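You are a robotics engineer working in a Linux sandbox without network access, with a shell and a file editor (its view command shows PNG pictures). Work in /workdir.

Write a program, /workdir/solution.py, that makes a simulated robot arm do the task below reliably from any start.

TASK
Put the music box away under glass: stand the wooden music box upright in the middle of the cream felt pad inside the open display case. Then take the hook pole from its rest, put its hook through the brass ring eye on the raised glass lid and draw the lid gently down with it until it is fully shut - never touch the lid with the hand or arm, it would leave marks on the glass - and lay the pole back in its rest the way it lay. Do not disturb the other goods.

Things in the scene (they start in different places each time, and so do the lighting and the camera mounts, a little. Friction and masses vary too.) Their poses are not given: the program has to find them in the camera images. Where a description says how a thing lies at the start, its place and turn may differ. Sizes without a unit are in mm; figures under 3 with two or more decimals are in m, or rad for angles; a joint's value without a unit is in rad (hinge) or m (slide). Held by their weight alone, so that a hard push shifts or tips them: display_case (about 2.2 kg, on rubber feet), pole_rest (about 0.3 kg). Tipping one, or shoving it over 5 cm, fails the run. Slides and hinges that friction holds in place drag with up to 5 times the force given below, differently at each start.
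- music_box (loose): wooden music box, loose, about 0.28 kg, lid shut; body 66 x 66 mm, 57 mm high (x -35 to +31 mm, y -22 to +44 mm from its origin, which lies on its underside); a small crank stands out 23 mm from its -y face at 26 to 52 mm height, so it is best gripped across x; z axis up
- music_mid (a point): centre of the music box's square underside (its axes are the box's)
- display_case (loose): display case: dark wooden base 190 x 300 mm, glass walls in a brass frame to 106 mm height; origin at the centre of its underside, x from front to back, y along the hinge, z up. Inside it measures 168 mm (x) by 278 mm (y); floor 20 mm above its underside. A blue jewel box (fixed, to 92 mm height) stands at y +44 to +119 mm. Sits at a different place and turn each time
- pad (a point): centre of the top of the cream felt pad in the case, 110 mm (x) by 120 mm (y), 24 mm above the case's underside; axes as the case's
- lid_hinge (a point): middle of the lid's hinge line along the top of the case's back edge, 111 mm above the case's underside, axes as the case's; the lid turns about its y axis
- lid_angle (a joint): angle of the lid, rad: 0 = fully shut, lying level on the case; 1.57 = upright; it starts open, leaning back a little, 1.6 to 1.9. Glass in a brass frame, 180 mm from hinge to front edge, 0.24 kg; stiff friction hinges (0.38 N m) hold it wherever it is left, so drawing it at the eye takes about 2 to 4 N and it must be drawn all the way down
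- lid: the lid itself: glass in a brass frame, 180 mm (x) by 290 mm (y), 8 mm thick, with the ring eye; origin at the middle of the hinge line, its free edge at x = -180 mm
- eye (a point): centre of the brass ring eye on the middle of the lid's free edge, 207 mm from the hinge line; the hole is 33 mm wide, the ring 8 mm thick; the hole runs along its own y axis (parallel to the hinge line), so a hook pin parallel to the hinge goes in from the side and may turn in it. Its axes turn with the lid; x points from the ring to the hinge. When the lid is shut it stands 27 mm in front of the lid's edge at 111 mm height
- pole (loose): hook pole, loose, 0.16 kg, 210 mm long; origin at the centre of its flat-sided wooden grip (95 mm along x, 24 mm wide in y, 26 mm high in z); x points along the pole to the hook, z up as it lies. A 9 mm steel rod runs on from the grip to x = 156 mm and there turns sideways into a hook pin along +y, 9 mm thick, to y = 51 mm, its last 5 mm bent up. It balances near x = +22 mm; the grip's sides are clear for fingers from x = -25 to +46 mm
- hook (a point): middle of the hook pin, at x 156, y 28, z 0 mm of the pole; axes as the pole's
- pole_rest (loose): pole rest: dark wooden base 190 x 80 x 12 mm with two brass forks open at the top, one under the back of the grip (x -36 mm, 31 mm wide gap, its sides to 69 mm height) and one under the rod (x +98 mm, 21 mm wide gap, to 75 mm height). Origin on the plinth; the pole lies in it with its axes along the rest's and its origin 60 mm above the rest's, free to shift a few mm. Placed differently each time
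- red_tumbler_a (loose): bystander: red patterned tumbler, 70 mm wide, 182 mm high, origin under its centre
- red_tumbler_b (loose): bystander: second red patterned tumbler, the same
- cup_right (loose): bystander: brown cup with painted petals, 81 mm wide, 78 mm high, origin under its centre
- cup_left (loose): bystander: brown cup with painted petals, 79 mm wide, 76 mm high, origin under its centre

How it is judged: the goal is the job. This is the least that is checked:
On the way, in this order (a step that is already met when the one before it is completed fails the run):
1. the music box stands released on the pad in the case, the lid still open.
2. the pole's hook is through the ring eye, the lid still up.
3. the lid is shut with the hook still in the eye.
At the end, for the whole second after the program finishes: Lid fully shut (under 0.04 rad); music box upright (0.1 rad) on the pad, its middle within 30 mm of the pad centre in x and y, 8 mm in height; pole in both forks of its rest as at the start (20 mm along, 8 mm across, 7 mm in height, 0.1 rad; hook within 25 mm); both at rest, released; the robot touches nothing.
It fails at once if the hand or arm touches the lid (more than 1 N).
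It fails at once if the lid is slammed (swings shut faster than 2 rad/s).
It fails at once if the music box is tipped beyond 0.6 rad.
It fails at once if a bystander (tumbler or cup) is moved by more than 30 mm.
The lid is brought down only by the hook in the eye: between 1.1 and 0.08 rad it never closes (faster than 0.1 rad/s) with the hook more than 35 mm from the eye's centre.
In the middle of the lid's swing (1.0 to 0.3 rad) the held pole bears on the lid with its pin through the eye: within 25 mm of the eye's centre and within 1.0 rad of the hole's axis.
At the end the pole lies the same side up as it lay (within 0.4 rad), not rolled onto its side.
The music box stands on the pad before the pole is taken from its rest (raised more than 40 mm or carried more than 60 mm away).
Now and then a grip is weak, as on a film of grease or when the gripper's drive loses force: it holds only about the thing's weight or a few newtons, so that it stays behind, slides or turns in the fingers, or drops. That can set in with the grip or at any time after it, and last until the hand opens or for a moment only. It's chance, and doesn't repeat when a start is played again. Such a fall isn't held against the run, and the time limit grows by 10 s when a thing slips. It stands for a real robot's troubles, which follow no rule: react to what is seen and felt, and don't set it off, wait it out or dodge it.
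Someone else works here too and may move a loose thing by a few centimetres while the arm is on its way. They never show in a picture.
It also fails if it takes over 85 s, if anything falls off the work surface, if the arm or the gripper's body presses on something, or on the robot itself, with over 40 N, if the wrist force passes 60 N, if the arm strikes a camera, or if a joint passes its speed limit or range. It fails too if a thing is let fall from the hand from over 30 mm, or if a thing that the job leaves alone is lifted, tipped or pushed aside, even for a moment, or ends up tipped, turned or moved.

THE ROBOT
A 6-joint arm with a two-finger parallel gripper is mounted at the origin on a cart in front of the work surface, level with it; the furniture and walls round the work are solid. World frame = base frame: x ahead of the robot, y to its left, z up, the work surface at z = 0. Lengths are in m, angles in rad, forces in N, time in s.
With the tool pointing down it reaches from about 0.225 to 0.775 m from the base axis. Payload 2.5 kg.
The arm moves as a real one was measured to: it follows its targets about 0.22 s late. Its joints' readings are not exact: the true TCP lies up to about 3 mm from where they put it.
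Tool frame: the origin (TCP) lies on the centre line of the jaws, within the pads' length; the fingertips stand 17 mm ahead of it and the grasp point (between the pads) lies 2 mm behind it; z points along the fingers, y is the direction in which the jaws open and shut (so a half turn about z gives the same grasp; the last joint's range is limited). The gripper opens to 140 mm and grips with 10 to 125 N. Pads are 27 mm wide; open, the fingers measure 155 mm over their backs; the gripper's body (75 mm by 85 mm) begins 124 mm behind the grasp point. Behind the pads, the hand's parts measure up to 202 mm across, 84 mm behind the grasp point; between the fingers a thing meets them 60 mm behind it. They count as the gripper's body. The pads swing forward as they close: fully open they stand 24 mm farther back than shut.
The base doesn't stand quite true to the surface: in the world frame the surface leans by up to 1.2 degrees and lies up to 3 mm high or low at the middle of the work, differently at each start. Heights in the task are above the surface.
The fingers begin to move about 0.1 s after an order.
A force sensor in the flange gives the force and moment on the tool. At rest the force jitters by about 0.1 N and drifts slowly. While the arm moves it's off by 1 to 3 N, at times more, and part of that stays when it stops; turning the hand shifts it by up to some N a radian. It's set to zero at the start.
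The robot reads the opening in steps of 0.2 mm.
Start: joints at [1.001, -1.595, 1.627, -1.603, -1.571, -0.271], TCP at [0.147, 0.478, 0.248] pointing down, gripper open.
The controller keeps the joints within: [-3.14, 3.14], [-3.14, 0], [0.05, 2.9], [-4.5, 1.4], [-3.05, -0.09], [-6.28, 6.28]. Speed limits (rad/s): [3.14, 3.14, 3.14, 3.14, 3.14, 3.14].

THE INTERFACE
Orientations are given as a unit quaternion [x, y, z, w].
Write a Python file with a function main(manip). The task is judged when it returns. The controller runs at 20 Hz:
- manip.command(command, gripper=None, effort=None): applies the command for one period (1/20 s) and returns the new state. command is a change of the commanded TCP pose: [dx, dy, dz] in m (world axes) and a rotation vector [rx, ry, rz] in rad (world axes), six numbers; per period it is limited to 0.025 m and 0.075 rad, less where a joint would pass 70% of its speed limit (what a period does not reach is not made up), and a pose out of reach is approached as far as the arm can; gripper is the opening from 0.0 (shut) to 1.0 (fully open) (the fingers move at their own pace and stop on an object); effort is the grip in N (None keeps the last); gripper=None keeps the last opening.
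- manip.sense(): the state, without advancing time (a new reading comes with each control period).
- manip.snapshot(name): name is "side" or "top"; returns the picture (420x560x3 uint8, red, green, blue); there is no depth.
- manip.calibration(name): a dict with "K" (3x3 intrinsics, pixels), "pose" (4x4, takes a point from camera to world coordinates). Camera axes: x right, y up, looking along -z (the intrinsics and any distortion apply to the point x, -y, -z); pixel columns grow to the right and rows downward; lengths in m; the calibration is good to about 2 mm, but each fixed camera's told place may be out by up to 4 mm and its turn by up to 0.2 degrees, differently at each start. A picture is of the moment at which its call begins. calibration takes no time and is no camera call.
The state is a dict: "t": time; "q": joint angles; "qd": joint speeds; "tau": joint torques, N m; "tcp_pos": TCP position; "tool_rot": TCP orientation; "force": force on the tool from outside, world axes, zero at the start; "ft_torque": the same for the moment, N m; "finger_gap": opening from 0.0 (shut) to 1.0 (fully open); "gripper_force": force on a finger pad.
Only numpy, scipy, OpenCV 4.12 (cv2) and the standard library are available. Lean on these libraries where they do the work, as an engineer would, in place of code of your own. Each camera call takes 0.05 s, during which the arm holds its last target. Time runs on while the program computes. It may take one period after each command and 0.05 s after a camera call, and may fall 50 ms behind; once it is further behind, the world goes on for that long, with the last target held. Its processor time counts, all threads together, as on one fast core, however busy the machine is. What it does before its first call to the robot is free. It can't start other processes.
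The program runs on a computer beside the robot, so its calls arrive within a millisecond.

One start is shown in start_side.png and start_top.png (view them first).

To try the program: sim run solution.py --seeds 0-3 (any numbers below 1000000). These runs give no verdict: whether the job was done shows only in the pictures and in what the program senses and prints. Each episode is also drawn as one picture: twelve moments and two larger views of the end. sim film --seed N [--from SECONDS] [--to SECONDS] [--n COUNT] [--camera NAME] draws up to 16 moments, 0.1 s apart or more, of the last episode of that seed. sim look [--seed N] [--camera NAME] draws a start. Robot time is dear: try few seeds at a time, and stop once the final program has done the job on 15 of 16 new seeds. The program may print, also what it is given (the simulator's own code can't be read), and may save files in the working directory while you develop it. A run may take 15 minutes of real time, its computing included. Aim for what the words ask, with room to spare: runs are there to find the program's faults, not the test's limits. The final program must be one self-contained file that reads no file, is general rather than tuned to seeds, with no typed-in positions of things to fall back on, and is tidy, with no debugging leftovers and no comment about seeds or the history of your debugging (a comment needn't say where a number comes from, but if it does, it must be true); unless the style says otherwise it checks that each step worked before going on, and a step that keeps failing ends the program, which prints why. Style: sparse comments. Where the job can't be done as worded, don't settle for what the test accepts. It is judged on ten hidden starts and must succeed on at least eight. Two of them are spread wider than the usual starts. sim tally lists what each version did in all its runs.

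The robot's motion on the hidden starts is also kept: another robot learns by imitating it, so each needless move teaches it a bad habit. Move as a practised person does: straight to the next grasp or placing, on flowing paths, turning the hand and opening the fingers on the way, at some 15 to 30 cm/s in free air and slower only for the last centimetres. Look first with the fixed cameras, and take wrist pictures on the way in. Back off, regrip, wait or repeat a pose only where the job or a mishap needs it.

View /workdir/start_side.png

View /workdir/start_top.png

```bash
cd /workdir; ls -la; sim --help; sim run --help; sim look --help; sim film --help; nproc; python3 -V; python3 -c "import matplotlib, scipy; print(scipy.__version__)"
```

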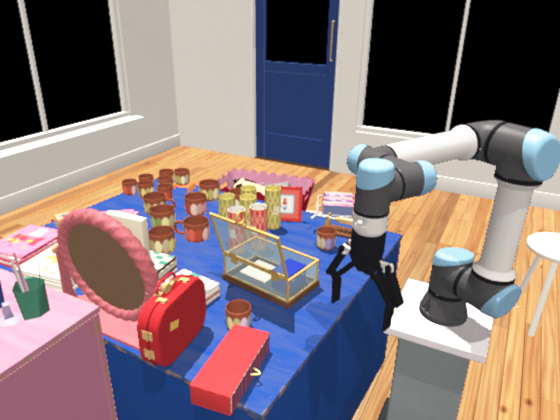

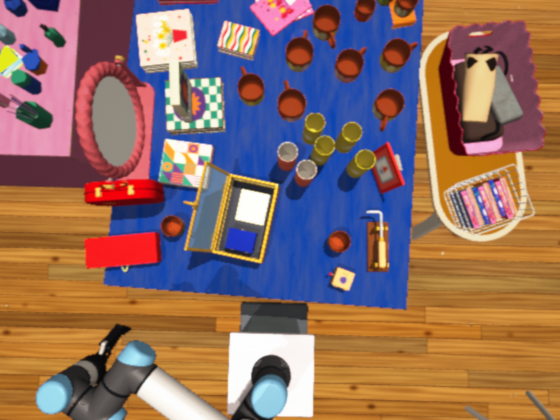

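```text
total 616
drwxr-xr-x  3 agent agent   4096 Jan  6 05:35 .
drwxr-xr-x 23 root  root    4096 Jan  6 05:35 ..
drwxr-xr-x  2 agent agent   4096 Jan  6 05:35 pics
-rw-r--r--  1 agent agent 298247 Jan  1  1970 start_side.png
-rw-r--r--  1 agent agent 316188 Jan  1  1970 start_top.png
usage: sim [-h] {run,look,film,tally} ...

positional arguments:
  {run,look,film,tally}

options:
  -h, --help            show this help message and exit
usage: sim run [-h] [--seeds SEEDS] [--film] program

positional arguments:
  program

options:
  -h, --help     show this help message and exit
  --seeds SEEDS
  --film
usage: sim look [-h] [--seed SEED] [--camera CAMERA]

options:
  -h, --help       show this help message and exit
  --seed SEED
  --camera CAMERA
usage: sim film [-h] [--seed SEED] [--from START] [--to STOP] [--n N]
                [--camera CAMERA]

options:
  -h, --help       show this help message and exit
  --seed SEED
  --from START
  --to STOP
  --n N
  --camera CAMERA
4
Python 3.13.15
Traceback (most recent call last):
  File "<string>", line 1, in <module>
    import matplotlib, scipy; print(scipy.__version__)
    ^^^^^^^^^^^^^^^^^^^^^^^^
ModuleNotFoundError: No module named 'matplotlib'
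```

```bash
cd /workdir; ls pics; python3 -c "
import cv2,scipy
a=cv2.imread('start_top.png');cv2.imwrite('/tmp/t.png',cv2.resize(a[130:320,140:430],None,fx=5,fy=5,interpolation=cv2.INTER_CUBIC))
a=cv2.imread('start_side.png');cv2.imwrite('/tmp/s.png',cv2.resize(a[160:350,170:430],None,fx=5,fy=5,interpolation=cv2.INTER_CUBIC))
"; sim look --seed 1; sim look --seed 1 --camera top; sim tally; ls pics
```

View /tmp/t.png

View /tmp/s.png

```text
picture: /workdir/pics/look_1.png
picture: /workdir/pics/look_2.png
no runs yet
look_1.png
look_2.png
```

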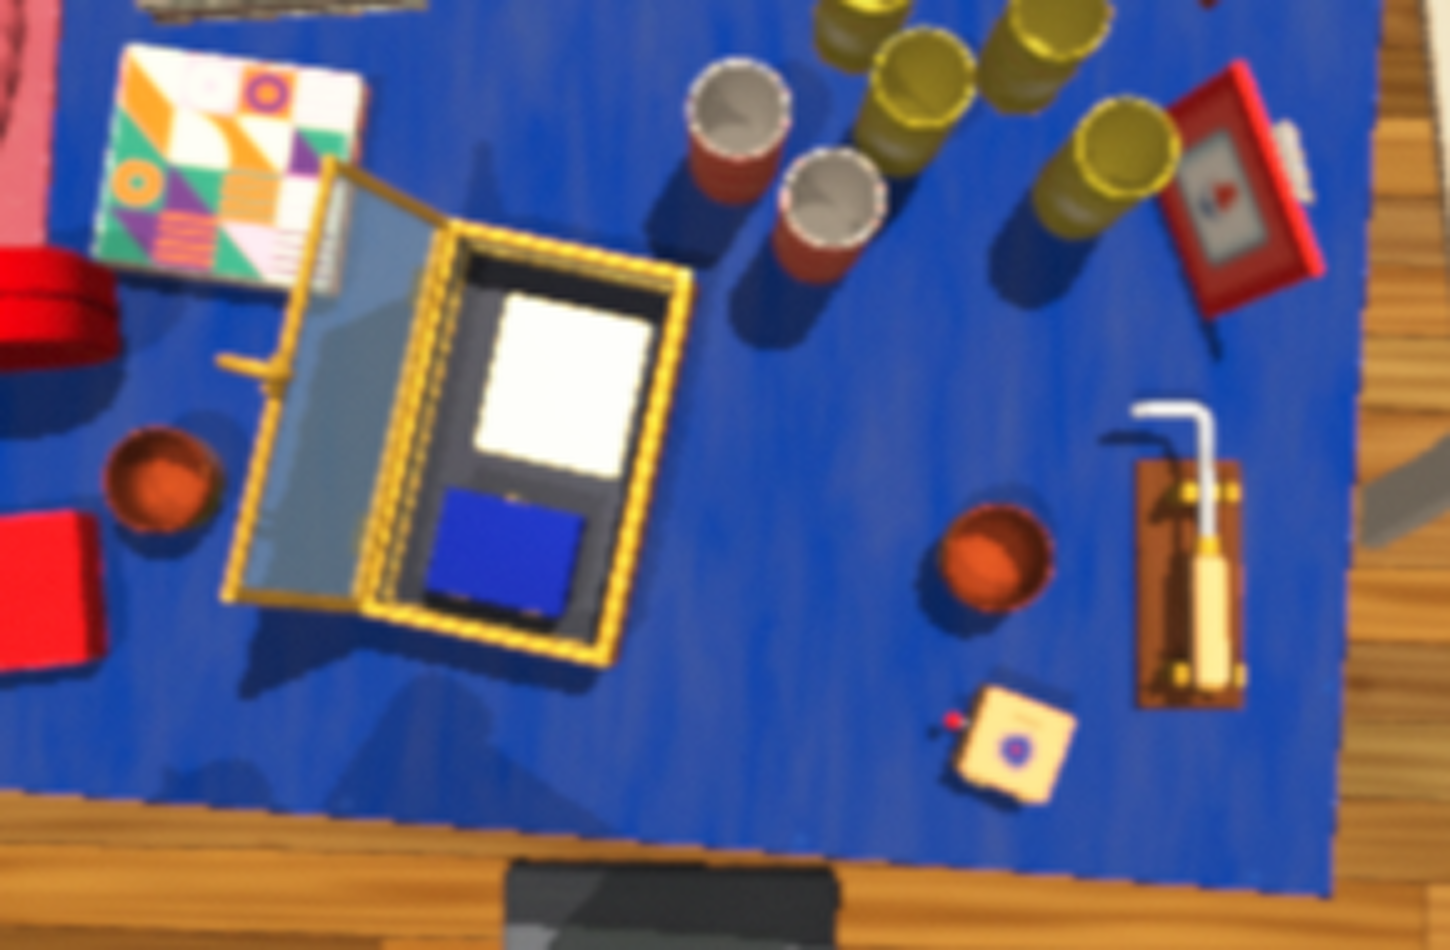

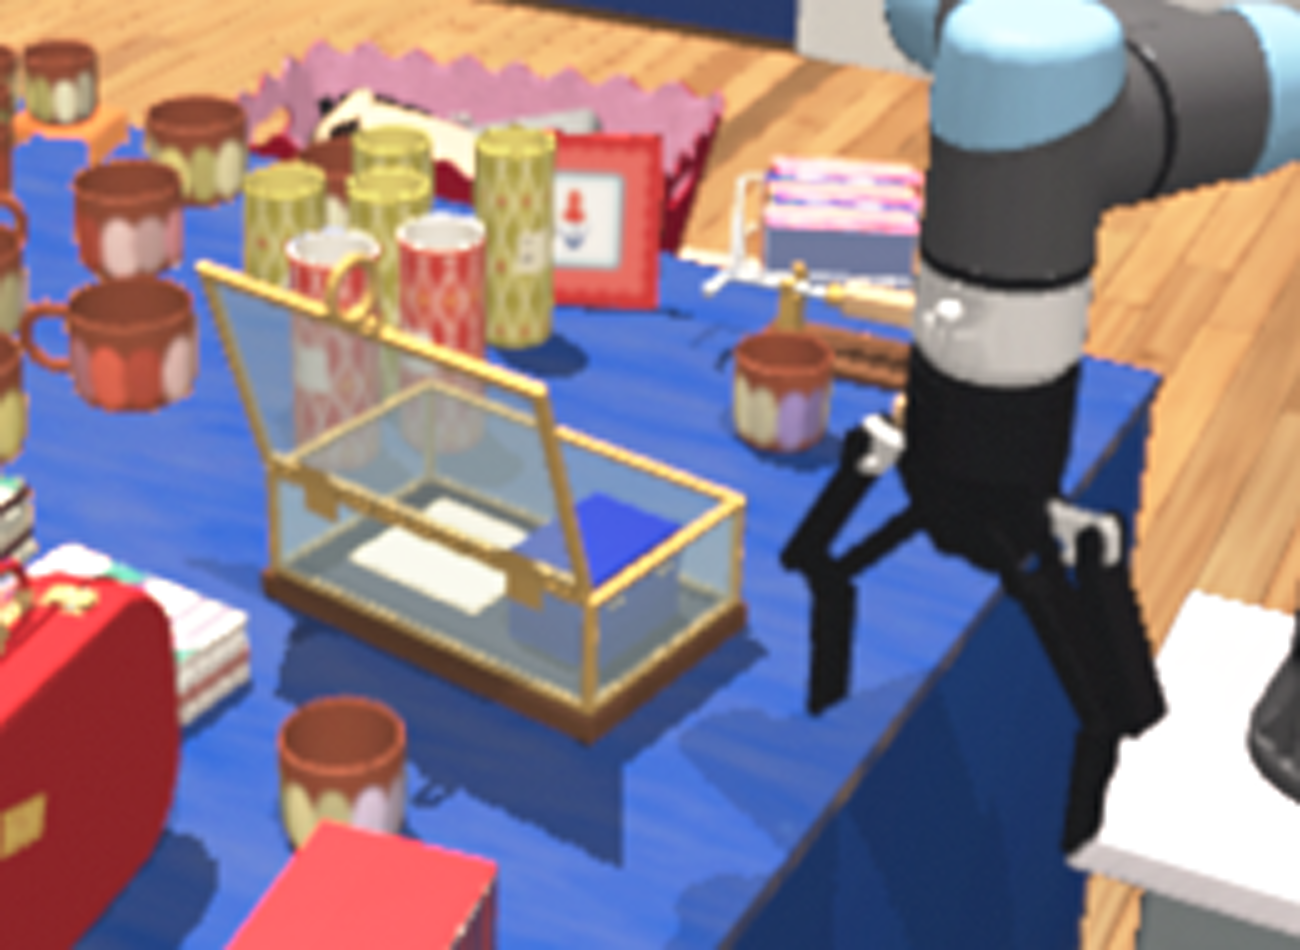

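View /workdir/pics/look_1.png

View /workdir/pics/look_2.png

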